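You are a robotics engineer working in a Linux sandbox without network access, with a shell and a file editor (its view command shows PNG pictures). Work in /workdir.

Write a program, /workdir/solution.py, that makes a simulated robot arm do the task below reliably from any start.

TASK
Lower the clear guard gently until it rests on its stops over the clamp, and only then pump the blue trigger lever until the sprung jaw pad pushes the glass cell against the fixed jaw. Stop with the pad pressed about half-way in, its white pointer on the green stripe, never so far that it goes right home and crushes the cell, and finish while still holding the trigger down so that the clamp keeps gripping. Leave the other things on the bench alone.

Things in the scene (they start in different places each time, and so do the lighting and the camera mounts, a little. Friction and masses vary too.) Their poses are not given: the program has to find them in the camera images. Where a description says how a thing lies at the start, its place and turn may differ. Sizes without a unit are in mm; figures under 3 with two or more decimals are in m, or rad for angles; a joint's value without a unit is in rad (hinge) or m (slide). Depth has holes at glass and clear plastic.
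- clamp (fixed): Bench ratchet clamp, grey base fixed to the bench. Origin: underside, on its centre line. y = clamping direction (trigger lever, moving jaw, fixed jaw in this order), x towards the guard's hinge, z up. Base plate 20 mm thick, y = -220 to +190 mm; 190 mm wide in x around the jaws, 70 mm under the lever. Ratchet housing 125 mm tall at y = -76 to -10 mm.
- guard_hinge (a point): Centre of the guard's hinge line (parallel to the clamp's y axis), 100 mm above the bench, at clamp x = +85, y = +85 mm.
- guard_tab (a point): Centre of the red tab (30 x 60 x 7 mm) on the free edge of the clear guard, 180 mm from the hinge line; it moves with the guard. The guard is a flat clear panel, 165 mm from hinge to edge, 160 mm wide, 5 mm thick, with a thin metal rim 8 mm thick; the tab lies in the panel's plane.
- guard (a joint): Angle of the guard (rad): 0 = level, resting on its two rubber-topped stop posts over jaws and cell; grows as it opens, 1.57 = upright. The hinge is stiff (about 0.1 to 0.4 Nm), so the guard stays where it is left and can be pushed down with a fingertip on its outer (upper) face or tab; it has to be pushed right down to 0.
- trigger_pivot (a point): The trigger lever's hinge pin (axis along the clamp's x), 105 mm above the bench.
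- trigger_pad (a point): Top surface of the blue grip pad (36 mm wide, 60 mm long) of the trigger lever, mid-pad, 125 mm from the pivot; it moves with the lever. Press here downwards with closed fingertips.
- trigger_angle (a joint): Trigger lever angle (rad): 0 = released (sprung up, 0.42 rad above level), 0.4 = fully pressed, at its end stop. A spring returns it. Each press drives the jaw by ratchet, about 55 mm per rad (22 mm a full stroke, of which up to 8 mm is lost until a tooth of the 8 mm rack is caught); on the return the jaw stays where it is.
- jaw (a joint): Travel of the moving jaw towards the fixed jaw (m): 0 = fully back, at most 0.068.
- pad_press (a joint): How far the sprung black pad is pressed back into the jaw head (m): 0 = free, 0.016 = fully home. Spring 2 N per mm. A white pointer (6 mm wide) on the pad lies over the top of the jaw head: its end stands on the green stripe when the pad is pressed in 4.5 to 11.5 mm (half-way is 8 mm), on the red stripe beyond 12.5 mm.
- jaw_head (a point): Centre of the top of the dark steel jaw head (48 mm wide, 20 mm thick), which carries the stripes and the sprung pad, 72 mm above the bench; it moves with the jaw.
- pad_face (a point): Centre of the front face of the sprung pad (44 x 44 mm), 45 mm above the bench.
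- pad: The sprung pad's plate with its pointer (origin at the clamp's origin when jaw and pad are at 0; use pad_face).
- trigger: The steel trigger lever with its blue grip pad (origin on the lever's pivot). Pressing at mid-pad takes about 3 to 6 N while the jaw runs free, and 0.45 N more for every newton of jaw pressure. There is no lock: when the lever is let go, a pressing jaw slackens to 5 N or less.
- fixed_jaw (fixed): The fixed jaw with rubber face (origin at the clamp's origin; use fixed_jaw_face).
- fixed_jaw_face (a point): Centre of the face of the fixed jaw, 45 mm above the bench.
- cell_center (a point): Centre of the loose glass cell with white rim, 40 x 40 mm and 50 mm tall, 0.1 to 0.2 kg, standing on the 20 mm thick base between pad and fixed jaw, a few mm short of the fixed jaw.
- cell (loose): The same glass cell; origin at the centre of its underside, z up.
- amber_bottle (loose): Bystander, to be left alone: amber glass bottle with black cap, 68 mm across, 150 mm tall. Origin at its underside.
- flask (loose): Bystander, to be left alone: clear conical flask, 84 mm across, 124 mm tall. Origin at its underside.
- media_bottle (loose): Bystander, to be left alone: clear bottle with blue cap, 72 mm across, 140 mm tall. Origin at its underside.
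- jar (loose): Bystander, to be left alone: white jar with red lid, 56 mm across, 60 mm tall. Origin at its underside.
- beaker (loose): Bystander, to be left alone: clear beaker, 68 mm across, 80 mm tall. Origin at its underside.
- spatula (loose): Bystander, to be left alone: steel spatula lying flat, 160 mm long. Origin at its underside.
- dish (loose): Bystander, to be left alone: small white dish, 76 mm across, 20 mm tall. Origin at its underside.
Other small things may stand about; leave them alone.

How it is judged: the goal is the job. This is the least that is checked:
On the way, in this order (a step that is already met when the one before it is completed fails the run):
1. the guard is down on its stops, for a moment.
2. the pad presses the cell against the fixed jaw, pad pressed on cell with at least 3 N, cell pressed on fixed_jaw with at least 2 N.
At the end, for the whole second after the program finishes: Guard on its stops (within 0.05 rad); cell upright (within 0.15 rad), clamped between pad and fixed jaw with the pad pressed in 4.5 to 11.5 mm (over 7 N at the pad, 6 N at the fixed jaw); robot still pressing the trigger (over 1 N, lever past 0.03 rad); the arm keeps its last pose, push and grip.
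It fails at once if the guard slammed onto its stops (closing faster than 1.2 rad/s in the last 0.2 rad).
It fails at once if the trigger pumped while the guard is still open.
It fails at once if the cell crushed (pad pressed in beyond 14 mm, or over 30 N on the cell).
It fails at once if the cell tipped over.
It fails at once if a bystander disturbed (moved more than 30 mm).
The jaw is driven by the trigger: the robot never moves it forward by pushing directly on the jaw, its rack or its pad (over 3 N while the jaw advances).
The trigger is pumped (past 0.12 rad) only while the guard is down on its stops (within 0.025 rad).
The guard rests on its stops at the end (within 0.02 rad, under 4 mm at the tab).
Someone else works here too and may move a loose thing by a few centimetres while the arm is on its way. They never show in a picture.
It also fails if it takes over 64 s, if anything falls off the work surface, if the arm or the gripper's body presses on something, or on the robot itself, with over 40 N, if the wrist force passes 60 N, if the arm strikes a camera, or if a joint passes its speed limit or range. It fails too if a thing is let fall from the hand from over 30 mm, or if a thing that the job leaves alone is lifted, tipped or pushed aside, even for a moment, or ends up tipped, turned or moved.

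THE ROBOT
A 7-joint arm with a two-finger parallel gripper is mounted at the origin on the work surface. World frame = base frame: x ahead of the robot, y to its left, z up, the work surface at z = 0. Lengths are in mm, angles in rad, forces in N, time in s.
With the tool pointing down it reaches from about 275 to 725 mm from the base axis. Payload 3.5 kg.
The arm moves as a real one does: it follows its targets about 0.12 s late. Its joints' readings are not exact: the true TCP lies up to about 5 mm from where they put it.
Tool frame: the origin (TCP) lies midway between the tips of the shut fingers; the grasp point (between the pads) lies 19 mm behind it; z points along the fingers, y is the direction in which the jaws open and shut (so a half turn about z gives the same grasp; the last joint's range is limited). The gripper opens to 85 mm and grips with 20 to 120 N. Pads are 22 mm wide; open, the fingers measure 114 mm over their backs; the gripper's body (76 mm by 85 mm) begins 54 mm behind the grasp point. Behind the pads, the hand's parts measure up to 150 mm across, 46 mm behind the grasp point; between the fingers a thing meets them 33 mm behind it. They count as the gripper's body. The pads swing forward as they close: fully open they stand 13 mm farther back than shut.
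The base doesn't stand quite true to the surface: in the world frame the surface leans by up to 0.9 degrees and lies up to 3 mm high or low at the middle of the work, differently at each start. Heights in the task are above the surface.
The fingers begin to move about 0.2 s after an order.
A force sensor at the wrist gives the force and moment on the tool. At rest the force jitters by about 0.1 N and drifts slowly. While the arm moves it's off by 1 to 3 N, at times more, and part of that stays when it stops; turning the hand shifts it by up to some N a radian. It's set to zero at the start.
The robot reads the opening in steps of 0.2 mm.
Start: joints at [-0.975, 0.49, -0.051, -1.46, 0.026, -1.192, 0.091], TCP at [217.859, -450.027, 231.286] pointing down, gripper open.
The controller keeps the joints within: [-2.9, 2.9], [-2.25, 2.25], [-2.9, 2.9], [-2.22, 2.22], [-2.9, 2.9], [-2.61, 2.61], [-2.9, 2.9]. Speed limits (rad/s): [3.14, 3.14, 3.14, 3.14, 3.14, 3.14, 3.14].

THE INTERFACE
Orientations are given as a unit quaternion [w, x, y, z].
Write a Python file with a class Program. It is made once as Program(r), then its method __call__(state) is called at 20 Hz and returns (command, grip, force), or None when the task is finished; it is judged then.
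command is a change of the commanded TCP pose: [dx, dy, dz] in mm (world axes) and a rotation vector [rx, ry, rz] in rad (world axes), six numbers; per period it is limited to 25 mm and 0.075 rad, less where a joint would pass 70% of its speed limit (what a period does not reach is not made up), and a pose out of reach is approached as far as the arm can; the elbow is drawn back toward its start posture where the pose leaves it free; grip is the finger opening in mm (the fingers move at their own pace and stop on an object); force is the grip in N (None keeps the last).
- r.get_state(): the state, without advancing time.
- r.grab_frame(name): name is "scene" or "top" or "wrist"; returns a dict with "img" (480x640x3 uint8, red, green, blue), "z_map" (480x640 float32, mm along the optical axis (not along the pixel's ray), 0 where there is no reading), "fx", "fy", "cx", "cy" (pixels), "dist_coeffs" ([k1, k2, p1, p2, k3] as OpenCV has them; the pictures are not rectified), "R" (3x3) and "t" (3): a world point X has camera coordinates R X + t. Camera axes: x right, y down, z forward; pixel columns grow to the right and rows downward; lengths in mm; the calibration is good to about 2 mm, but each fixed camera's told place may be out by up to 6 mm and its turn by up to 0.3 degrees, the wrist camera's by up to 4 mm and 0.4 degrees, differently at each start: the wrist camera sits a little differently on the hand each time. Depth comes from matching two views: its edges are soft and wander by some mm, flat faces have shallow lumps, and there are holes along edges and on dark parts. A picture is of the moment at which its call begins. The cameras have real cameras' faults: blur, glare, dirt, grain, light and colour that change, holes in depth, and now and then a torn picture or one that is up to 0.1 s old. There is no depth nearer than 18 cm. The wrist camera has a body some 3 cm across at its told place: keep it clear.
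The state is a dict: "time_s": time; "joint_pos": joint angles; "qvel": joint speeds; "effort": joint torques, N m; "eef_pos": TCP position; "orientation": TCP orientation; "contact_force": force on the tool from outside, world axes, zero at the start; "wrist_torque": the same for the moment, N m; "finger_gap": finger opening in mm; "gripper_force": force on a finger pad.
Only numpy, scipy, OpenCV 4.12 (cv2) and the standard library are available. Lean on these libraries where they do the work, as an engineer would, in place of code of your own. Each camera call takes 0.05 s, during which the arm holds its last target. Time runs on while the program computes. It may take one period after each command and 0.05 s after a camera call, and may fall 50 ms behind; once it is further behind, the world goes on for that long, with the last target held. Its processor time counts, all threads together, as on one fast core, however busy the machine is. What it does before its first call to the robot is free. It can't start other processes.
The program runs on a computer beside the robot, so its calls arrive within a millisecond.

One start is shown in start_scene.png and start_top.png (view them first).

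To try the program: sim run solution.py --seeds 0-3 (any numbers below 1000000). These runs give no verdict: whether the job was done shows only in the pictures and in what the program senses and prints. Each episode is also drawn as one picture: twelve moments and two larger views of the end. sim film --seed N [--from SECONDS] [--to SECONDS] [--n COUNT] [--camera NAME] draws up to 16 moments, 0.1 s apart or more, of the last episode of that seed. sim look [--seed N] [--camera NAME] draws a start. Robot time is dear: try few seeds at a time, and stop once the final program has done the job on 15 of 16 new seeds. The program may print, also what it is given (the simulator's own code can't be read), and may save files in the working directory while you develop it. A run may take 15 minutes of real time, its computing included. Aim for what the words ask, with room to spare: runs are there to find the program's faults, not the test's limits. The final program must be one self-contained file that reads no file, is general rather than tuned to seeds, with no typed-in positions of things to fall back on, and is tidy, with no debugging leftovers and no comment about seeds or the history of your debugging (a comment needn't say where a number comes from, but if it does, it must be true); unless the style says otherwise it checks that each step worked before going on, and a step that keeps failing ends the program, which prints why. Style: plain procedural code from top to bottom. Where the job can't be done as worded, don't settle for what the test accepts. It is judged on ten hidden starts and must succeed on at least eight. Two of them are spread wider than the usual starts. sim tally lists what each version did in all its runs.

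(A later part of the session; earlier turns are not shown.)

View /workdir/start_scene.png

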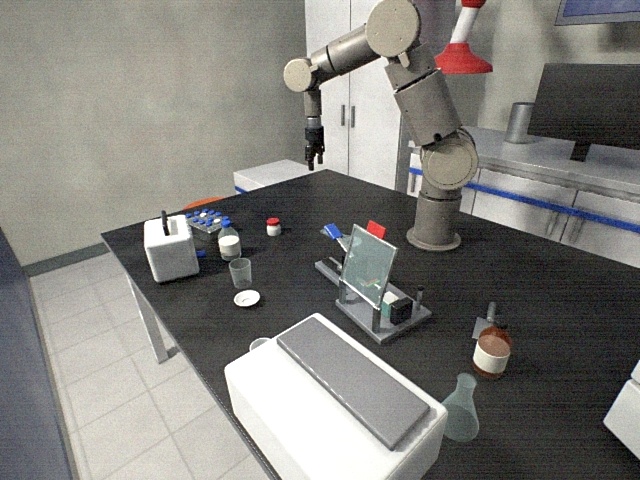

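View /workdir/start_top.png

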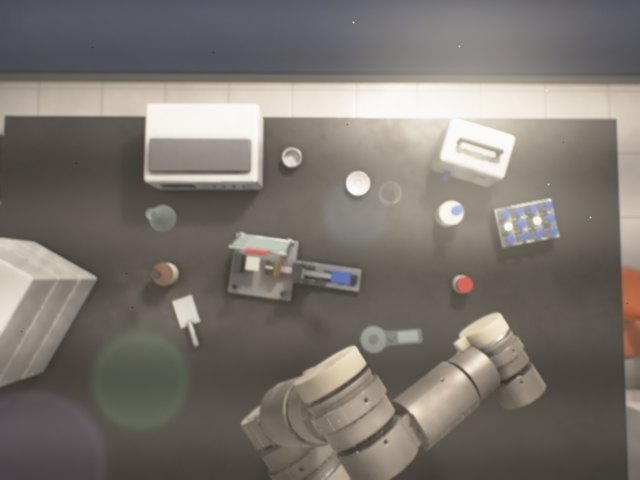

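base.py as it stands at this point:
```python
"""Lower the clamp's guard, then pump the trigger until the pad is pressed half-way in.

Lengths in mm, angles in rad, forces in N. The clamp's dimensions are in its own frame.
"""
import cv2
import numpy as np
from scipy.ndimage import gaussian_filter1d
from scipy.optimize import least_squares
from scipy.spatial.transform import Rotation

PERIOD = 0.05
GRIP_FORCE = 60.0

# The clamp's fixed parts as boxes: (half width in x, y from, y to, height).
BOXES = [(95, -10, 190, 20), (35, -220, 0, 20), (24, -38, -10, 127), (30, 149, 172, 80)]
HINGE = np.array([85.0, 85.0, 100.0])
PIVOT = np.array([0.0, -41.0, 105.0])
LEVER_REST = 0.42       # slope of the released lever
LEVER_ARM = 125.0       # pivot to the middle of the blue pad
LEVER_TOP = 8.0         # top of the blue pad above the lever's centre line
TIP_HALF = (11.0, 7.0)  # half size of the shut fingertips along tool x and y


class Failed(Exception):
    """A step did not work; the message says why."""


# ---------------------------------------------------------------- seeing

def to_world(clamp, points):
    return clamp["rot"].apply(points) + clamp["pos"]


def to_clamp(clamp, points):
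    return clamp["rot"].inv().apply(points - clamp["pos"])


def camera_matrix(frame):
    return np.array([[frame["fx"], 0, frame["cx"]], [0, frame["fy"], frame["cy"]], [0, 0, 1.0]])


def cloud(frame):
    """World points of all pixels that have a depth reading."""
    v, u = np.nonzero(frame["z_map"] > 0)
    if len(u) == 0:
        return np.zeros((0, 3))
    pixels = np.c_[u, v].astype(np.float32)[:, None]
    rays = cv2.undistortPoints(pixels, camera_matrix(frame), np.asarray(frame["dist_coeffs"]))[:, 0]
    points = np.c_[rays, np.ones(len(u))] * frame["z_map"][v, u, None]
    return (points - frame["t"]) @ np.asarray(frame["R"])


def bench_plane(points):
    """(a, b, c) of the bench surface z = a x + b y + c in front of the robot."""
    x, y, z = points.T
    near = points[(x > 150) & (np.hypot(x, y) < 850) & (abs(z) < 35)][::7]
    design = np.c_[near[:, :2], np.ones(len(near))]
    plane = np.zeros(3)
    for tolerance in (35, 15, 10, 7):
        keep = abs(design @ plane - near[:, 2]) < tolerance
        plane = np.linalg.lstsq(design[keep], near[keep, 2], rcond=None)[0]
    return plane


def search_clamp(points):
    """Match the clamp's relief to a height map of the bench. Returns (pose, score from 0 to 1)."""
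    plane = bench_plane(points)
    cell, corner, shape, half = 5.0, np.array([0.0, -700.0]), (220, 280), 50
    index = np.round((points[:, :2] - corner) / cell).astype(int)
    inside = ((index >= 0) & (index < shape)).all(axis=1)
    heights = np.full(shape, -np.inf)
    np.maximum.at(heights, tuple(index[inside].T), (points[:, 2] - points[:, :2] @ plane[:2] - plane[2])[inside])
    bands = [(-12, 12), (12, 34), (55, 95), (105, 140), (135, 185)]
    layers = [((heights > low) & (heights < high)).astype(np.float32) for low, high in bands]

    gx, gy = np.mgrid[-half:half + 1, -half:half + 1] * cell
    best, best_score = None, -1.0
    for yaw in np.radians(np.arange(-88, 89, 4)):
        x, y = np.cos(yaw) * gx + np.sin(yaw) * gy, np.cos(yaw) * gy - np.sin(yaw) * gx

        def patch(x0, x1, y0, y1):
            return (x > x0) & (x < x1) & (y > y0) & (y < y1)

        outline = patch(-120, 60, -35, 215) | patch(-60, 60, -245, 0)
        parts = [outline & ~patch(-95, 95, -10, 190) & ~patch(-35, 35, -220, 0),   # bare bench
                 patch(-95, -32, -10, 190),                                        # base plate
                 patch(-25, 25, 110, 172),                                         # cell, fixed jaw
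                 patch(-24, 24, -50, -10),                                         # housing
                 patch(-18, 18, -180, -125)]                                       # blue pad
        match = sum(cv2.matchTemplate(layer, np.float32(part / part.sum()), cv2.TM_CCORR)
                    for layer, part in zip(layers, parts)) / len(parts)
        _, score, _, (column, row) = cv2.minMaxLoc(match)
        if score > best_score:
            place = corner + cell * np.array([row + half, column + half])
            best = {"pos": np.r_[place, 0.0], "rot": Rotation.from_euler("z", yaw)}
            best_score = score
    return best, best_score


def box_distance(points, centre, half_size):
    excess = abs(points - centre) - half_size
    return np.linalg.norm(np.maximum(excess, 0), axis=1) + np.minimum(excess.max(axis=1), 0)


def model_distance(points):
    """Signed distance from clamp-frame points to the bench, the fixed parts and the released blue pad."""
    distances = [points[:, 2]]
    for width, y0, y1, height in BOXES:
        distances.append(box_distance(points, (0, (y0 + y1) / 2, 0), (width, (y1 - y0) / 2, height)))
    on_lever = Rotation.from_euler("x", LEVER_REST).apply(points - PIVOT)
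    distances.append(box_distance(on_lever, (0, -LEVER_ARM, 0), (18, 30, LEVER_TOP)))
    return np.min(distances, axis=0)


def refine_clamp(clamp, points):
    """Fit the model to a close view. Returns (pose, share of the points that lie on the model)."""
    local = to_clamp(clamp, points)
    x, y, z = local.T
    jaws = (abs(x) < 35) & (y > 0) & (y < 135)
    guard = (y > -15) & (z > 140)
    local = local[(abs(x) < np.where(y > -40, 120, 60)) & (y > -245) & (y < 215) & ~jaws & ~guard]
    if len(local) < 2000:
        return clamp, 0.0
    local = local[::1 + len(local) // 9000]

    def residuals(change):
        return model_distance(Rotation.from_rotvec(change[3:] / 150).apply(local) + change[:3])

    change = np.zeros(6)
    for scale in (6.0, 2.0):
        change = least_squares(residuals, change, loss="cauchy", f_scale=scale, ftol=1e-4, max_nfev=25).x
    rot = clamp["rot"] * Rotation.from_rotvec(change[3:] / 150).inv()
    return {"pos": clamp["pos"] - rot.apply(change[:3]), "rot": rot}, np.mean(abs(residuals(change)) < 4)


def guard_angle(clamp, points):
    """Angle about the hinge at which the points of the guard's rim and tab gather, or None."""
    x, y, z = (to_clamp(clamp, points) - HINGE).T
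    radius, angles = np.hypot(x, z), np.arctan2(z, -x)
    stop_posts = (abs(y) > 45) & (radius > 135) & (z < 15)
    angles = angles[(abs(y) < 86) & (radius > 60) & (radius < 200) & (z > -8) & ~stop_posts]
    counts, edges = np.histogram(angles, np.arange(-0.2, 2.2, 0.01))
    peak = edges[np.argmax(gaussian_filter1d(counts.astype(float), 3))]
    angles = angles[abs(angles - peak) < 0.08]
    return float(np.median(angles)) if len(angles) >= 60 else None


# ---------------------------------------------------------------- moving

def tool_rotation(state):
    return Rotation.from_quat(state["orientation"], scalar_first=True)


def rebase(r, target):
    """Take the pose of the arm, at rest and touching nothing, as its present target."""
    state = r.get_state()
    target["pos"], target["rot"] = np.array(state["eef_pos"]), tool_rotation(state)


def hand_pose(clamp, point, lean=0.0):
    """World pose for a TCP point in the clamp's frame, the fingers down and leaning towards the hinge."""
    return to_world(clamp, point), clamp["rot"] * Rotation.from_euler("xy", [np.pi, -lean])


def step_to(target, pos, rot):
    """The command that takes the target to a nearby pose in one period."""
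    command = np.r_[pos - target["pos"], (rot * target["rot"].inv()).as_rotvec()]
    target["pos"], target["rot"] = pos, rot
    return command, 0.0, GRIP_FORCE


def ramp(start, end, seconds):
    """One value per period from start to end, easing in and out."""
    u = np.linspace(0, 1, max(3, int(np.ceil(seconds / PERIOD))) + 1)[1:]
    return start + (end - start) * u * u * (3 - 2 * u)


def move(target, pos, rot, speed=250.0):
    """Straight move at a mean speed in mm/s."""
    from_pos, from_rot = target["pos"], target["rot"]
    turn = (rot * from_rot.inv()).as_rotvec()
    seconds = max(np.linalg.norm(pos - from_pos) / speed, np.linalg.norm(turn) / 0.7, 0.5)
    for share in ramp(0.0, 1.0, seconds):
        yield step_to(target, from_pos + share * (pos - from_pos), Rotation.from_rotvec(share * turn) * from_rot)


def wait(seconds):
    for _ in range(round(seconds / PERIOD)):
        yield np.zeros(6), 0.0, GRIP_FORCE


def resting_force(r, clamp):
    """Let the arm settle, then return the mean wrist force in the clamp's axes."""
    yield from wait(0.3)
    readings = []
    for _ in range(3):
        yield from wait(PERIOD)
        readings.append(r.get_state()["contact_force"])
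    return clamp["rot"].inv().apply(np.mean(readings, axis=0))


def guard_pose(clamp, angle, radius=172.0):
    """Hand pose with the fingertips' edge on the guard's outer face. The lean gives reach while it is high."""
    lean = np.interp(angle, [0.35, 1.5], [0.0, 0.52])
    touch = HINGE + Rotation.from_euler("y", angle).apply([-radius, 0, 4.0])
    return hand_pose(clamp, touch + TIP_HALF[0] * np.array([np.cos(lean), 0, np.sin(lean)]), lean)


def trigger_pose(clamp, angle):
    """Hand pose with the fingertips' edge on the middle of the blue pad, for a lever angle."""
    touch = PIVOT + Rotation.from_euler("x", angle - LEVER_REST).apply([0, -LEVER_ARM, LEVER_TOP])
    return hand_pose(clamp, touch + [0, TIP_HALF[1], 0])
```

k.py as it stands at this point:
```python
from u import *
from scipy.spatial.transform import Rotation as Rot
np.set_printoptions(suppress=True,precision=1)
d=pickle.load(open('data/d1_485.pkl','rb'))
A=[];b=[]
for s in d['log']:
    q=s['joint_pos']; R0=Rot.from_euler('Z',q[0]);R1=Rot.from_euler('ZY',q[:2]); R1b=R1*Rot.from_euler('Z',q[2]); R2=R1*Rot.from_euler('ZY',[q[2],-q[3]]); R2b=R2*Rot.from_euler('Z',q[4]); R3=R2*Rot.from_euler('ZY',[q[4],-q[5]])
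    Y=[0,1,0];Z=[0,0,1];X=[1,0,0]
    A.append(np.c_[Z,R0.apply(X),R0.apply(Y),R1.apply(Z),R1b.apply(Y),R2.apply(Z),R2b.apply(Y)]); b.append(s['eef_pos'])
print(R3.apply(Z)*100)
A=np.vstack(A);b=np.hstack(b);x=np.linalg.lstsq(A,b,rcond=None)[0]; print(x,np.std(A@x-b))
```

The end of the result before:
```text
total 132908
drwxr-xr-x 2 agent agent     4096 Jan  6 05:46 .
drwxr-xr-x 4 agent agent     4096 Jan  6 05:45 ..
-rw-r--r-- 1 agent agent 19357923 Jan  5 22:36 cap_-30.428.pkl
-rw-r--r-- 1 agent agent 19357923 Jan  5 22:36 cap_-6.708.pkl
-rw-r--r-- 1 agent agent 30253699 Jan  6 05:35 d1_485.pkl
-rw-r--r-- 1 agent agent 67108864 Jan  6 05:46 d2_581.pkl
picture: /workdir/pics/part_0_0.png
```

```bash
cd /workdir; rm data/d2_581.pkl; cp base.py solution.py; python3 - <<'E'
s=open('solution.py').read()
s=s.replace('''TIP_HALF = (11.0, 7.0)  # half size of the shut fingertips along tool x and y
''','''TIP_HALF = (11.0, 7.0)  # half size of the shut fingertips along tool x and y
STRIPE_HEIGHT = 72.5
STRIPE_BORDER = 12.0    # pad press at which the pointer stands between green and red
POINTER_RISE = 2.0      # end of the pointer above the stripes

JAW_PER_RAD = 55.0
FORCE_PER_PRESS = 0.9   # trigger force for each mm of pad press: 2 N/mm times 0.45
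FULL_STROKE = 0.365     # stays clear of the lever's end stop
MAX_STROKES = 6
PRESS_GOAL = 8.0
''')
s=s.replace('''# ---------------------------------------------------------------- moving
''','''def jaw_picture(clamp, frame, xs, ys):
    """The picture resampled onto a clamp-frame grid at the height of the stripes."""
    grid = np.stack(np.meshgrid(xs, ys, [STRIPE_HEIGHT], indexing="ij"), axis=-1).reshape(-1, 3)
    pixels = cv2.projectPoints(to_world(clamp, grid), cv2.Rodrigues(np.asarray(frame["R"]))[0],
                               np.asarray(frame["t"]), camera_matrix(frame), np.asarray(frame["dist_coeffs"]))[0]
    return cv2.remap(np.float32(frame["img"]), np.float32(pixels.reshape(len(xs), len(ys), 2)), None,
                     cv2.INTER_LINEAR, borderMode=cv2.BORDER_REPLICATE)


def read_pointer(clamp, frame):
    """(y of the jaw's stripes, pad press shown by the pointer), or None if the picture is not clear enough."""
    xs, ys = np.arange(-24.0, 25.0), np.arange(5.0, 130.0, 0.5)
    red, green, blue = cv2.split(jaw_picture(clamp, frame, xs, ys))

    # The stripes are a step from red to green along y.
    kernel = np.r_[-np.ones(14), 0, np.ones(14)] / 14
    response = np.correlate((green - red)[abs(xs) < 17].mean(axis=0), kernel, "same")
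    response[(ys < 15) | (ys > 100)] = 0
    border = ys[np.argmax(response)]

    # The white pointer has more blue in it than the stripes and the dark parts on either side.
    across = blue[:, (ys > border + 16) & (ys < border + 22)].mean(axis=1)
    middle = xs[np.argmax(np.where(abs(xs) < 8, gaussian_filter1d(across, 2), 0))]
    centre = blue[abs(xs - middle) <= 1].mean(axis=0)
    sides = blue[(abs(xs - middle) > 6) & (abs(xs - middle) < 15)].mean(axis=0)
    stem = (ys > border + 17) & (ys < border + 22)
    white, contrast = centre[stem].mean(), (centre - sides)[stem].mean()
    if response.max() < 8 or contrast < 12:
        return None
    covered = np.clip((centre - sides) / np.maximum(white - sides, contrast / 4), 0, 1)
    scale = (ys > border - 6) & (ys < border + 21)
    end = ys[scale][np.argmin(np.cumsum(covered[scale] - 0.5))] + 0.25

    eye = to_clamp(clamp, -np.asarray(frame["R"]).T @ frame["t"])
    parallax = POINTER_RISE * (end - eye[1]) / (eye[2] - STRIPE_HEIGHT)
    return border, STRIPE_BORDER - (end - parallax - border)


# ---------------------------------------------------------------- moving
''')
s+='''

def touch_down(r, target, clamp, pose_at, angles, threshold):
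    """Creep along pose_at(clamp, angle) until an upward force is felt that lasts with the arm at rest.

    Returns the TCP's height in the clamp's frame there, or None if nothing was met.
    """
    zero = yield from resting_force(r, clamp)
    for angle in angles:
        yield step_to(target, *pose_at(clamp, angle))
        if (clamp["rot"].inv().apply(r.get_state()["contact_force"]) - zero)[2] > threshold:
            height = to_clamp(clamp, r.get_state()["eef_pos"])[2]
            force = yield from resting_force(r, clamp)
            if (force - zero)[2] > threshold:
                return height
    return None


def swing_trigger(target, clamp, start, end, speed):
    for angle in ramp(start, end, max(abs(end - start) / speed, 0.3)):
        yield step_to(target, *trigger_pose(clamp, angle))


# ---------------------------------------------------------------- the steps

def find_clamp(r, target):
    """Find the clamp from the fixed cameras, then measure it and its guard from close by."""
    for name in ("top", "top", "scene", "top"):
        rough, score = search_clamp(cloud(r.grab_frame(name)))
        if score > 0.55:
            break
    else:
        raise Failed("the clamp was not found on the bench")

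    for viewpoint in ((-70, -130, 310), (-50, -170, 330), (-90, -110, 340)):
        yield from move(target, *hand_pose(rough, viewpoint))
        yield from wait(0.5)
        rebase(r, target)
        points = cloud(r.grab_frame("wrist"))
        clamp, fit = refine_clamp(rough, points)
        angle = guard_angle(clamp, np.r_[points, cloud(r.grab_frame("scene"))])
        if fit > 0.65 and angle is not None:
            print(f"clamp at {clamp['pos'].round(1)} (match {score:.2f}, fit {fit:.2f}), guard at {angle:.2f} rad")
            return clamp, angle
    raise Failed("the clamp and its guard could not be measured with the wrist camera")


def lower_guard(r, target, clamp, angle):
    """Reach over the guard, draw it down by its tab and press it lightly onto its stops."""
    over, near = 335.0, 0.045
    for _ in range(2):
        start = max(angle, 0.0) + 0.22
        pos, rot = guard_pose(clamp, start)
        yield from move(target, *hand_pose(clamp, (0, -40, over)))
        yield from move(target, np.r_[pos[:2], clamp["pos"][2] + over], rot)
        yield from move(target, pos, rot, speed=100)
        for along in ramp(start, near, (start - near) / 0.35):
            yield step_to(target, *guard_pose(clamp, along))
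        height = yield from touch_down(r, target, clamp, guard_pose, np.arange(near, -0.07, -0.001), 4.5)

        yield from move(target, target["pos"] + [0, 0, 30], target["rot"])
        yield from move(target, *hand_pose(clamp, (-80, 60, 220)))
        yield from wait(0.4)
        angle = guard_angle(clamp, cloud(r.grab_frame("wrist")))
        print("guard", height, angle)
        if angle is None:
            angle = guard_angle(clamp, np.vstack([cloud(r.grab_frame(name)) for name in ("wrist", "scene")]))
        if angle is None:
            raise Failed("the guard could not be seen after it was pushed")
        if height is not None and abs(angle) < 0.06:
            print("guard is down on its stops")
            return
    raise Failed("the guard did not come to rest on its stops")


def find_trigger(r, target, clamp):
    """Feel for the blue pad. Returns the clamp's pose with its height corrected by that touch."""
    pos, rot = trigger_pose(clamp, -0.07)
    yield from move(target, np.r_[pos[:2], target["pos"][2]], rot)
    yield from move(target, pos, rot, speed=70)
    height = yield from touch_down(r, target, clamp, trigger_pose, np.arange(-0.07, 0.1, 0.003), 1.3)
    if height is None:
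        raise Failed("the trigger was not felt where it was seen")
    error = height - to_clamp(clamp, trigger_pose(clamp, 0.0)[0])[2]
    print("trigger", error)
    rebase(r, target)
    return {"pos": to_world(clamp, (0, 0, error)), "rot": clamp["rot"]}


def pump(r, target, clamp):
    """Pump in steps too short to overshoot, and stop with the trigger held once the pad is half-way in."""
    released = -0.04
    yield from move(target, *trigger_pose(clamp, released))
    free_forces = []
    for stroke in range(MAX_STROKES):
        zero = yield from resting_force(r, clamp)
        angle, press = released, 0.0
        while angle < FULL_STROKE:
            goal = min(max(angle, 0.0) + min((PRESS_GOAL - press) / JAW_PER_RAD, 0.122), FULL_STROKE)
            yield from swing_trigger(target, clamp, angle, goal, speed=0.2)
            angle = goal
            force = yield from resting_force(r, clamp)
            push = Rotation.from_euler("x", LEVER_REST - angle).apply(force - zero)[2]
            seen = read_pointer(clamp, r.grab_frame("wrist"))
            if stroke == 0 and angle > 0.2:
                free_forces.append(min(push, 6.5))
            felt = (push - (np.mean(free_forces) if free_forces else 5.0)) / FORCE_PER_PRESS
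            press = max(felt, 0.0)
            print(f"{stroke} {angle:.3f} push {push:.2f} felt {felt:.1f} seen", seen and np.round(seen, 1))
            if press > PRESS_GOAL - 0.7:
                return
        yield from swing_trigger(target, clamp, angle, released, speed=0.4)
    raise Failed("the pad never pressed the cell half-way")


def job(r):
    target = {}
    rebase(r, target)
    try:
        clamp, angle = yield from find_clamp(r, target)
        yield from lower_guard(r, target, clamp, angle)
        felt_clamp = yield from find_trigger(r, target, clamp)
        yield from pump(r, target, felt_clamp, clamp)
    except Failed as reason:
        print("stopped:", reason)


class Program:
    def __init__(self, r):
        self.commands = job(r)

    def __call__(self, state):
        return next(self.commands, None)
'''
s=s.replace("def pump(r, target, clamp):","def pump(r, target, clamp, seen_clamp):").replace('read_pointer(clamp, r.grab','read_pointer(seen_clamp, r.grab')
open('solution.py','w').write(s)
E
cat > tail.py <<'E'

import pickle
_D={'log':[],'ptr':[]}
_rp=read_pointer
def read_pointer(c,f):
    o=_rp(c,f); g={k:v for k,v in f.items() if k!='z_map'}; g['img']=f['img'][:340,:300].copy(); _D['ptr'].append((c,g,o,len(_D['log']))); return o
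_P=Program
class Program(_P):
    def __call__(s,st):
        _D['log'].append(st); o=_P.__call__(s,st)
        if o is None:
            n='data/r_%d.pkl'%int(abs(_D['log'][0]['qvel'][0])*1e9); pickle.dump(_D,open(n,'wb')); print(n)
        return o
E
cat solution.py tail.py > dev3.py; sim run dev3.py --seeds 8-11
```

```text
seed 8: ran (39.23 s, 0.23 s of it while the program computed)
  peaks (forces smoothed over 0.04 s; joint_speed as a share of its limit): {'wrist_N': 12.46, 'joint_speed': 0.44}
  printed:
    clamp at [ 5.692e+02  1.250e+02 -1.000e-01] (match 0.81, fit 0.83), guard at 1.19 rad
    guard 102.04378441483874 0.02074253718598704
    guard is down on its stops
    trigger -1.4915674808384836
    0 0.122 push 5.68 felt 0.8 seen None
    0 0.244 push 5.62 felt 0.0 seen [35.5  2.5]
    0 0.365 push 5.85 felt 0.1 seen [41.   1.2]
    1 0.122 push 5.78 felt 0.1 seen [42.5  0.4]
    1 0.244 push 5.72 felt -0.0 seen [49.  -0.3]
    1 0.365 push 5.98 felt 0.3 seen [55.5 -0.6]
    2 0.122 push 5.81 felt 0.1 seen [58.  -0.4]
    2 0.244 push 5.84 felt 0.1 seen [65.   0.3]
    2 0.365 push 6.27 felt 0.6 seen [71.5  0.6]
    3 0.122 push 8.08 felt 2.6 seen [73.5  2.7]
    3 0.220 push 12.19 felt 7.2 seen [78.   6.8]
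    3 0.235 push 12.34 felt 7.3 seen [78.5  7.3]
    data/r_470160.pkl
seed 9: ran (33.56 s, 0.31 s of it while the program computed)
  peaks (forces smoothed over 0.04 s; joint_speed as a share of its limit): {'wrist_N': 12.45, 'joint_speed': 0.47}
  printed:
    clamp at [496.2  59.2  -0.6] (match 0.77, fit 0.82), guard at 1.12 rad
    guard 102.70299985842912 0.020906133183254648
    guard is down on its stops
    trigger -0.3628377465207393
    0 0.122 push 5.78 felt 0.9 seen [41.5 -1.6]
    0 0.244 push 5.81 felt 0.0 seen [48.5 -1.3]
    0 0.365 push 6.05 felt 0.1 seen [55.  -1.6]
    1 0.122 push 6.00 felt 0.1 seen [57.5 -1.4]
    1 0.244 push 6.04 felt 0.1 seen [64.5 -0.7]
    1 0.365 push 6.51 felt 0.6 seen [71.  -0.9]
    2 0.122 push 8.36 felt 2.7 seen [73.   1.2]
    2 0.218 push 11.91 felt 6.6 seen [77.5  5.3]
    2 0.243 push 12.56 felt 7.4 seen [78.5  5.9]
    data/r_922181.pkl
seed 10: ran (34.27 s, 0.32 s of it while the program computed)
  peaks (forces smoothed over 0.04 s; joint_speed as a share of its limit): {'wrist_N': 12.72, 'joint_speed': 0.48}
  printed:
    clamp at [509.9  43.1   1.9] (match 0.82, fit 0.86), guard at 1.35 rad
    guard 102.63499804045986 0.010341644730831524
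    guard is down on its stops
    trigger -0.7303882870117206
    0 0.122 push 6.04 felt 1.2 seen [40.5 -1.1]
    0 0.244 push 5.85 felt 0.0 seen [48.  -0.4]
    0 0.365 push 5.80 felt -0.0 seen [54.  -1.1]
    1 0.122 push 5.69 felt -0.2 seen [57.  0.]
    1 0.244 push 5.83 felt 0.0 seen [63.5 -0.7]
    1 0.365 push 6.74 felt 1.0 seen [70.   0.5]
    2 0.122 push 8.82 felt 3.3 seen [72.   2.7]
    2 0.207 push 11.89 felt 6.7 seen [75.5  5.3]
    2 0.230 push 13.09 felt 8.1 seen [76.5  6.3]
    data/r_2129899.pkl
seed 11: ran (38.25 s, 0.25 s of it while the program computed)
  peaks (forces smoothed over 0.04 s; joint_speed as a share of its limit): {'wrist_N': 12.6, 'joint_speed': 0.34}
  printed:
    clamp at [501.3 -73.1  -3.5] (match 0.85, fit 0.84), guard at 1.36 rad
    guard 103.49992806049497 0.021587629000003595
    guard is down on its stops
    trigger 0.21729255936631375
    0 0.122 push 3.82 felt -1.3 seen [31.5  4.3]
    0 0.244 push 5.85 felt 0.0 seen [35.  2.]
    0 0.365 push 5.92 felt 0.0 seen [40.5  1.7]
    1 0.122 push 5.76 felt -0.1 seen [42.  -0.1]
    1 0.244 push 6.16 felt 0.3 seen [48.5  0.1]
    1 0.365 push 5.80 felt -0.1 seen [55.   0.4]
    2 0.122 push 5.63 felt -0.3 seen [58.   0.1]
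    2 0.244 push 5.60 felt -0.3 seen [64.5  0.3]
    2 0.365 push 6.23 felt 0.4 seen [70.5  0.5]
    3 0.122 push 8.53 felt 2.9 seen [73.   2.7]
    3 0.214 push 11.79 felt 6.6 seen [77.   6.3]
    3 0.240 push 12.78 felt 7.7 seen [78.   7.3]
    data/r_589159.pkl
seed 8 drawn, picture: /workdir/pics/film_8_8.png
seed 9 drawn, picture: /workdir/pics/film_8_9.png
seed 10 drawn, picture: /workdir/pics/film_8_10.png
seed 11 drawn, picture: /workdir/pics/film_8_11.png
4 run
```

```bash
cd /workdir; cat > v2.py <<'E'
import sys,pickle
from solution import *
rows=[]
for p in sys.argv[1:]:
    D=pickle.load(open(p,'rb')); P=D['ptr']; r=[]
    for i in np.linspace(0,len(P)-1,4).astype(int):
        c,f,o,_=P[i]
        im=jaw_picture(c,f,np.arange(-32,32,1/3),np.arange(5,140,1/3))[...,::-1].clip(0,255).astype(np.uint8).copy()
        o=read_pointer(c,f)
        if o: 
            cv2.line(im,(int((o[0]-5)*3),0),(int((o[0]-5)*3),40),(255,0,0)); cv2.putText(im,'%.1f'%o[1],(5,185),0,.7,(0,255,255),2)
        r.append(im)
    r.append(cv2.resize(f['img'][...,::-1],(170,192)))
    rows.append(np.hstack(r))
cv2.imwrite('m.png',np.vstack(rows))
E
python3 v2.py data/r_{470160,922181,2129899,589159}.pkl
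```

View /workdir/m.png

View /workdir/pics/film_8_9.png

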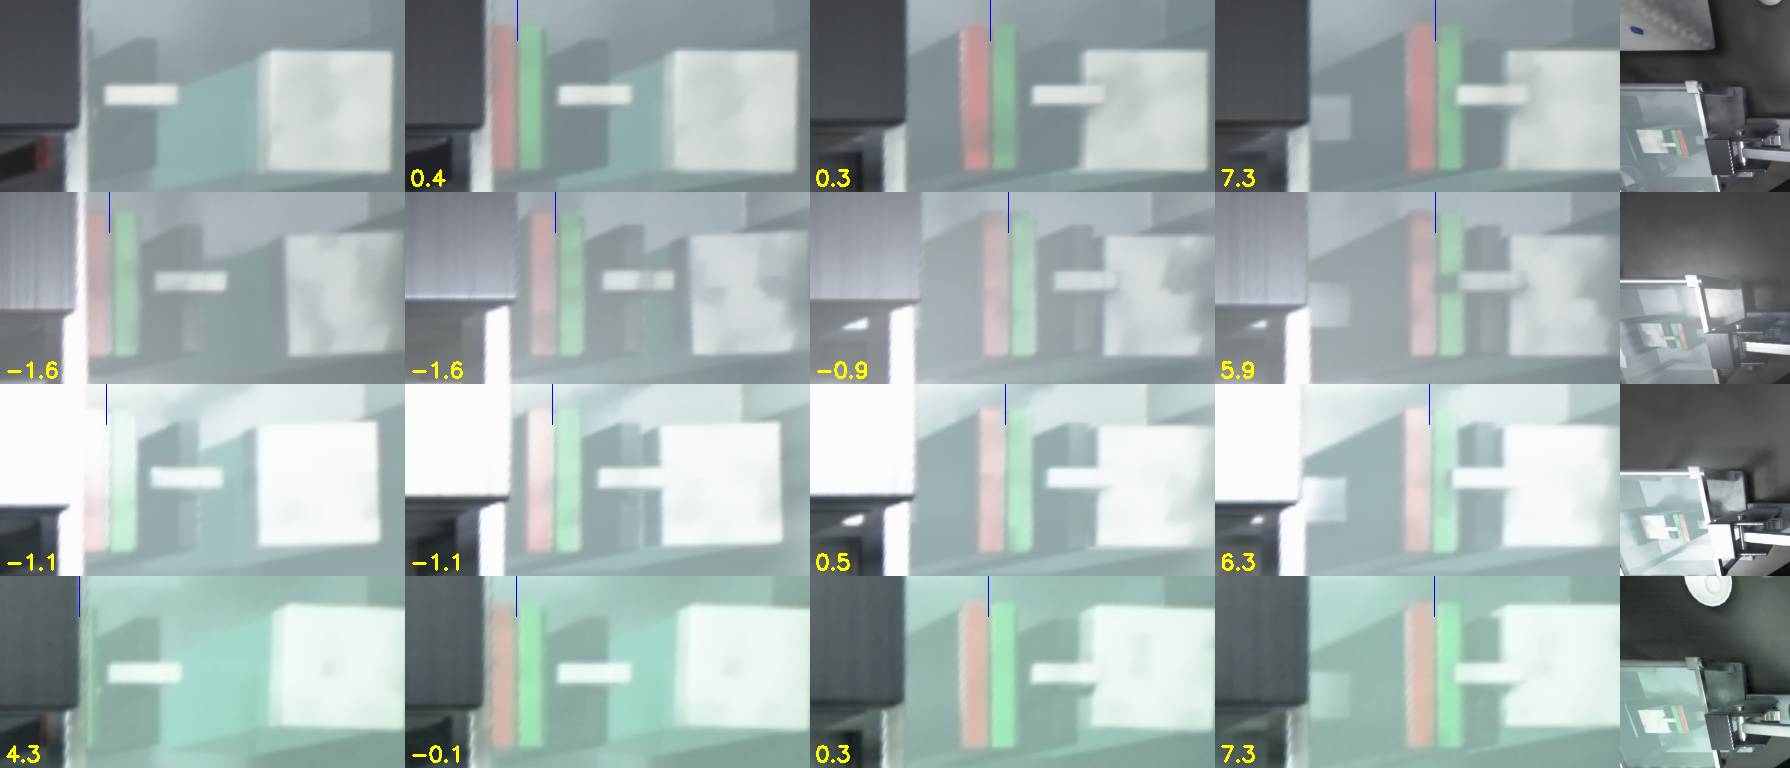

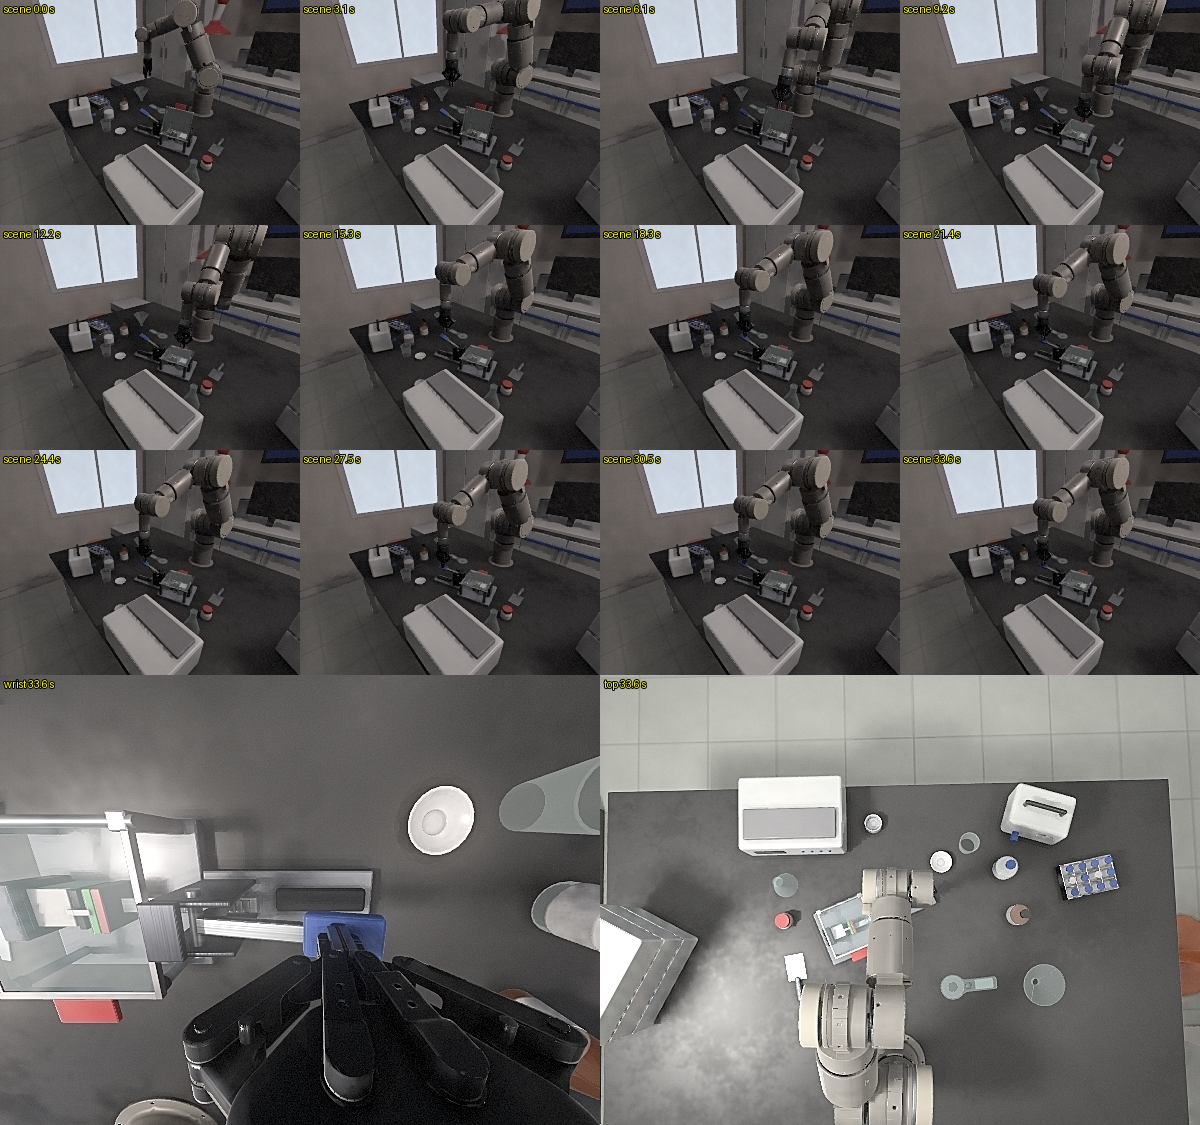

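```bash
cd /workdir; python3 - <<'E'
s=open('solution.py').read()
s=s[:s.index('def swing_trigger')]
s=s.replace('''PRESS_GOAL = 8.0
''','''MAX_STEP = 0.122        # less than it takes to press a free pad half-way in
PRESS_GOAL = 8.0
SLACK_PRESS = 2.5       # the most pad press that is left when the lever is let go
''')
s=s.replace('''"""Take the pose of the arm, at rest and touching nothing, as its present target."""''','''"""Take the pose of the resting arm as its present target, so that errors do not add up."""''')
s=s.replace('''    if response.max() < 8 or contrast < 12:
''','''    behind_housing = border < 45
    if behind_housing or response.max() < 8 or contrast < 12:
''')
s+='''def trigger_push(force, angle):
    """The part of a clamp-frame force that is square to the lever."""
    return Rotation.from_euler("x", LEVER_REST - angle).apply(force)[2]


def press_trigger(r, target, clamp, start, end, zero, limit):
    """Press the lever on from start to end, stopping early at the force limit. Returns the angle reached."""
    for angle in ramp(start, end, max((end - start) / 0.2, 0.3)):
        yield step_to(target, *trigger_pose(clamp, angle))
        if trigger_push(wrist_force(r, clamp) - zero, angle) > limit:
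            return angle
    return end


# ---------------------------------------------------------------- the steps

def find_clamp(r, target):
    """Find the clamp from the fixed cameras, then measure it and its guard's angle from close by."""
    for name in ("top", "top", "scene", "top"):
        rough, score = search_clamp(cloud(r.grab_frame(name)))
        if score > 0.55:
            break
    else:
        raise Failed("the clamp was not found on the bench")

    for viewpoint in ((-70, -130, 310), (-60, -170, 325), (-90, -110, 335)):
        yield from move(target, *hand_pose(rough, viewpoint))
        yield from wait(0.5)
        rebase(r, target)
        first, _ = refine_clamp(rough, cloud(r.grab_frame("wrist")))
        points = cloud(r.grab_frame("wrist"))
        clamp, fit = refine_clamp(first, points)
        angle = guard_angle(clamp, np.r_[points, cloud(r.grab_frame("scene"))])
        if fit > 0.7 and np.linalg.norm(clamp["pos"] - first["pos"]) < 4 and angle is not None:
            x, y, _ = clamp["pos"]
            print(f"clamp at ({x:.0f}, {y:.0f}) mm, turned {clamp['rot'].as_rotvec()[2]:.2f} rad "
                  f"(match {score:.2f}, fit {fit:.2f}); guard open {angle:.2f} rad")
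            return clamp, angle
    raise Failed("the clamp and its guard could not be measured with the wrist camera")


def lower_guard(r, target, clamp, angle):
    """Reach over the guard, draw it down by its tab and press it lightly onto its stops."""
    over, nearly_down = 335.0, 0.06
    for _ in range(2):
        start = max(angle, 0.0) + 0.22
        pos, rot = guard_pose(clamp, start)
        yield from move(target, to_world(clamp, (0, -40, over)), rot)
        yield from move(target, np.r_[pos[:2], clamp["pos"][2] + over], rot, speed=180)
        yield from move(target, pos, rot, speed=100)
        zero = yield from resting_force(r, clamp)
        rebase(r, target)
        if np.linalg.norm(target["pos"] - pos) > 20:
            raise Failed("the arm cannot reach behind the guard")

        for along in ramp(start, nearly_down, (start - nearly_down) / 0.35):
            yield step_to(target, *guard_pose(clamp, along))
            if np.linalg.norm(wrist_force(r, clamp) - zero) > 20:
                raise Failed("the guard is blocked on its way down")
        creep = np.arange(nearly_down, -0.07, -0.001)
        stop_height = yield from touch_down(r, target, clamp, guard_pose, creep, 4.5)

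        yield from move(target, target["pos"] + [0, 0, 30], target["rot"])
        yield from move(target, *hand_pose(clamp, (-80, 60, 220)))
        yield from wait(0.4)
        for name in ("wrist", "wrist", "scene"):
            angle = guard_angle(clamp, cloud(r.grab_frame(name)))
            if stop_height is not None and angle is not None and abs(angle) < 0.06:
                print("guard felt and seen to be down on its stops")
                return
        if angle is None:
            raise Failed("the guard could not be seen after it was pushed")
    raise Failed("the guard did not come to rest on its stops")


def find_trigger(r, target, clamp):
    """Feel for the blue pad. Returns the clamp's pose with its height corrected by that touch."""
    creep = np.arange(-0.08, 0.1, 0.003)
    pos, rot = trigger_pose(clamp, creep[0])
    yield from move(target, np.r_[pos[:2], target["pos"][2]], rot)
    yield from move(target, pos, rot, speed=70)
    height = yield from touch_down(r, target, clamp, trigger_pose, creep, 1.3)
    if height is None:
        raise Failed("the trigger was not felt where it was seen")
    rebase(r, target)
    error = height - to_clamp(clamp, trigger_pose(clamp, 0.0)[0])[2]
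    return {"pos": to_world(clamp, (0, 0, error)), "rot": clamp["rot"]}


def look_at_pointer(r, clamp):
    """Median pad press shown in three wrist pictures, or None if fewer than two can be read."""
    readings = [read_pointer(clamp, r.grab_frame("wrist")) for _ in range(3)]
    readings = [reading for reading in readings if reading is not None]
    return np.median(readings) if len(readings) >= 2 else None


def pump(r, target, clamp, seen_clamp):
    """Pump in steps too short to overshoot, and stop with the trigger held once the pad is half-way in.

    After each step the pad press is both felt (trigger force over that of the free jaw) and seen
    (pointer against the stripes). Glare can spoil the picture, so it counts only near the felt value.
    """
    released = -0.04
    free_push, free_pushes = 5.5, []
    pointer_zero, free_pointers = 0.0, []
    press = 0.0
    yield from move(target, *trigger_pose(clamp, released))
    for stroke in range(1, MAX_STROKES + 1):
        zero = yield from resting_force(r, clamp)
        angle, press = released, min(press, SLACK_PRESS)
        while angle < FULL_STROKE and press < PRESS_GOAL - 0.5:
            step = min((PRESS_GOAL - press) / JAW_PER_RAD, MAX_STEP)
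            end = min(max(angle, 0.0) + step, FULL_STROKE)
            limit = free_push + FORCE_PER_PRESS * (PRESS_GOAL + 2.5)
            angle = yield from press_trigger(r, target, clamp, angle, end, zero, limit)

            force = yield from resting_force(r, clamp)
            push = trigger_push(force - zero, angle)
            if push < 1.0 and angle > 0.08:
                raise Failed("the fingers have lost the trigger")
            if stroke == 1 and angle > 0.2 and push < 7.0:
                free_pushes.append(push)
                free_push = np.mean(free_pushes)
            felt = (push - free_push) / FORCE_PER_PRESS

            pointer = look_at_pointer(r, seen_clamp)
            if pointer is not None and felt < 0.5 and abs(pointer) < 2.5:
                free_pointers.append(pointer)
                pointer_zero = np.median(free_pointers)
            agreed = pointer is not None and abs(pointer - pointer_zero - felt) < 3.0
            press = (felt + pointer - pointer_zero) / 2 if agreed else felt

        shown = "not readable" if pointer is None else f"at {pointer - pointer_zero:.1f} mm"
        print(f"stroke {stroke}: lever at {angle:.2f} rad, pad press felt {felt:.1f} mm, pointer {shown}")
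        maybe_end_stop = angle > FULL_STROKE - 0.02 and not agreed
        if PRESS_GOAL - 1.0 < press < PRESS_GOAL + 2.0 and not maybe_end_stop:
            print("holding the trigger with the pad half-way in" + ("" if agreed else ", judged by force alone"))
            return
        for along in ramp(angle, released, 1.0):
            yield step_to(target, *trigger_pose(clamp, along))
    raise Failed(f"the pad was not half-way in after {MAX_STROKES} strokes")


def job(r):
    """The whole task, as a generator of one command per period."""
    target = {}
    rebase(r, target)
    try:
        seen_clamp, angle = yield from find_clamp(r, target)
        yield from lower_guard(r, target, seen_clamp, angle)
        felt_clamp = yield from find_trigger(r, target, seen_clamp)
        yield from pump(r, target, felt_clamp, seen_clamp)
    except Failed as reason:
        print("stopped:", reason)


class Program:
    def __init__(self, r):
        self.commands = job(r)

    def __call__(self, state):
        return next(self.commands, None)
'''
s=s.replace('''def resting_force(r, clamp):
    """Let the arm settle, then return the mean wrist force in the clamp's axes."""
''','''def wrist_force(r, clamp):
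    return clamp["rot"].inv().apply(r.get_state()["contact_force"])


def resting_force(r, clamp):
    """Let the arm settle, then return the mean wrist force in the clamp's axes."""
''').replace('''        readings.append(r.get_state()["contact_force"])
    return clamp["rot"].inv().apply(np.mean(readings, axis=0))''','''        readings.append(wrist_force(r, clamp))
    return np.mean(readings, axis=0)''').replace('''(clamp["rot"].inv().apply(r.get_state()["contact_force"]) - zero)[2]''','''(wrist_force(r, clamp) - zero)[2]''')
s=s.replace('''"""(y of the jaw's stripes, pad press shown by the pointer), or None''','''"""The pad press shown by the pointer, or None''').replace("return border, STRIPE_BORDER","return STRIPE_BORDER")
open('solution.py','w').write(s)
E
python3 -c "
from solution import *; import pickle,glob,time
np.set_printoptions(suppress=True,precision=3)
d=pickle.load(open('data/d1_485.pkl','rb'))
c,s=search_clamp(cloud(d['scene'])); print('scene',c['pos'],c['rot'].as_rotvec(),s)
c,s=search_clamp(cloud(d['top']))
P=cloud(d['w'][0][1][0])
for off,y in (([20,20,5],0.08),([-25,25,-5],-.1),([25,-25,0],.1),([40,40,0],0),([80,0,0],.4)):
    c2,q=refine_clamp({'pos':c['pos']+off,'rot':c['rot']*Rotation.from_euler('z',y)},P); print(c2['pos'],c2['rot'].as_rotvec(),q)
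"
cat solution.py tail.py > dev3.py; sim run dev3.py --seeds 18-21
```

```text
scene [490. 150.   0.] [0.   0.   0.14] 0.4344383180141449
[486.235 149.123   1.227] [0.007 0.017 0.091] 0.7690058479532164
[485.396 148.849   1.258] [0.007 0.016 0.094] 0.7648804616652927
[485.716 148.314   1.201] [0.007 0.017 0.09 ] 0.8224612376030171
[487.367 148.861   1.213] [0.007 0.017 0.087] 0.7452476958525346
[488.13  146.932   1.146] [0.007 0.017 0.108] 0.8630080744491584
seed 18: ran (37.6 s, 0.3 s of it while the program computed)
  peaks (forces smoothed over 0.04 s; joint_speed as a share of its limit): {'wrist_N': 13.28, 'joint_speed': 0.44}
  printed:
    clamp at (521, 13) mm, turned -0.45 rad (match 0.83, fit 0.84); guard open 1.45 rad
    guard felt and seen to be down on its stops
    stroke 1: lever at 0.36 rad, pad press felt 0.2 mm, pointer at -0.1 mm
    stroke 2: lever at 0.36 rad, pad press felt 1.0 mm, pointer at -0.0 mm
    stroke 3: lever at 0.24 rad, pad press felt 8.3 mm, pointer at 7.8 mm
    holding the trigger with the pad half-way in
    data/r_951940.pkl
seed 19: ran (43.06 s, 0.31 s of it while the program computed)
  peaks (forces smoothed over 0.04 s; joint_speed as a share of its limit): {'wrist_N': 13.23, 'joint_speed': 0.36}
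  printed:
    clamp at (446, 90) mm, turned 0.24 rad (match 0.84, fit 0.84); guard open 1.28 rad
    guard felt and seen to be down on its stops
    stroke 1: lever at 0.36 rad, pad press felt 0.0 mm, pointer at 0.0 mm
    stroke 2: lever at 0.36 rad, pad press felt -0.3 mm, pointer at 0.1 mm
    stroke 3: lever at 0.36 rad, pad press felt 6.9 mm, pointer at 6.6 mm
    stroke 4: lever at 0.24 rad, pad press felt 7.8 mm, pointer at 7.9 mm
    holding the trigger with the pad half-way in
    data/r_3335556.pkl
seed 20: ran (41.85 s, 0.25 s of it while the program computed)
  peaks (forces smoothed over 0.04 s; joint_speed as a share of its limit): {'wrist_N': 12.89, 'joint_speed': 0.38}
  printed:
    clamp at (509, -96) mm, turned -0.42 rad (match 0.81, fit 0.84); guard open 1.24 rad
    guard felt and seen to be down on its stops
    stroke 1: lever at 0.36 rad, pad press felt 0.2 mm, pointer not readable
    stroke 2: lever at 0.36 rad, pad press felt 0.3 mm, pointer at -0.1 mm
    stroke 3: lever at 0.36 rad, pad press felt 0.9 mm, pointer at 1.0 mm
    stroke 4: lever at 0.24 rad, pad press felt 7.7 mm, pointer at 7.7 mm
    holding the trigger with the pad half-way in
    data/r_2333308.pkl
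seed 21: ran (44.34 s, 0.34 s of it while the program computed)
  peaks (forces smoothed over 0.04 s; joint_speed as a share of its limit): {'wrist_N': 13.7, 'joint_speed': 0.42}
  printed:
    clamp at (595, -18) mm, turned 0.09 rad (match 0.85, fit 0.84); guard open 1.48 rad
    guard felt and seen to be down on its stops
    stroke 1: lever at 0.36 rad, pad press felt 0.1 mm, pointer not readable
    stroke 2: lever at 0.36 rad, pad press felt -0.3 mm, pointer at -0.6 mm
    stroke 3: lever at 0.36 rad, pad press felt 0.4 mm, pointer at -0.5 mm
    stroke 4: lever at 0.27 rad, pad press felt 8.3 mm, pointer at 7.8 mm
    holding the trigger with the pad half-way in
    data/r_888210.pkl
seed 18 drawn, picture: /workdir/pics/film_12_18.png
seed 19 drawn, picture: /workdir/pics/film_12_19.png
seed 20 drawn, picture: /workdir/pics/film_12_20.png
seed 21 drawn, picture: /workdir/pics/film_12_21.png
4 run
```

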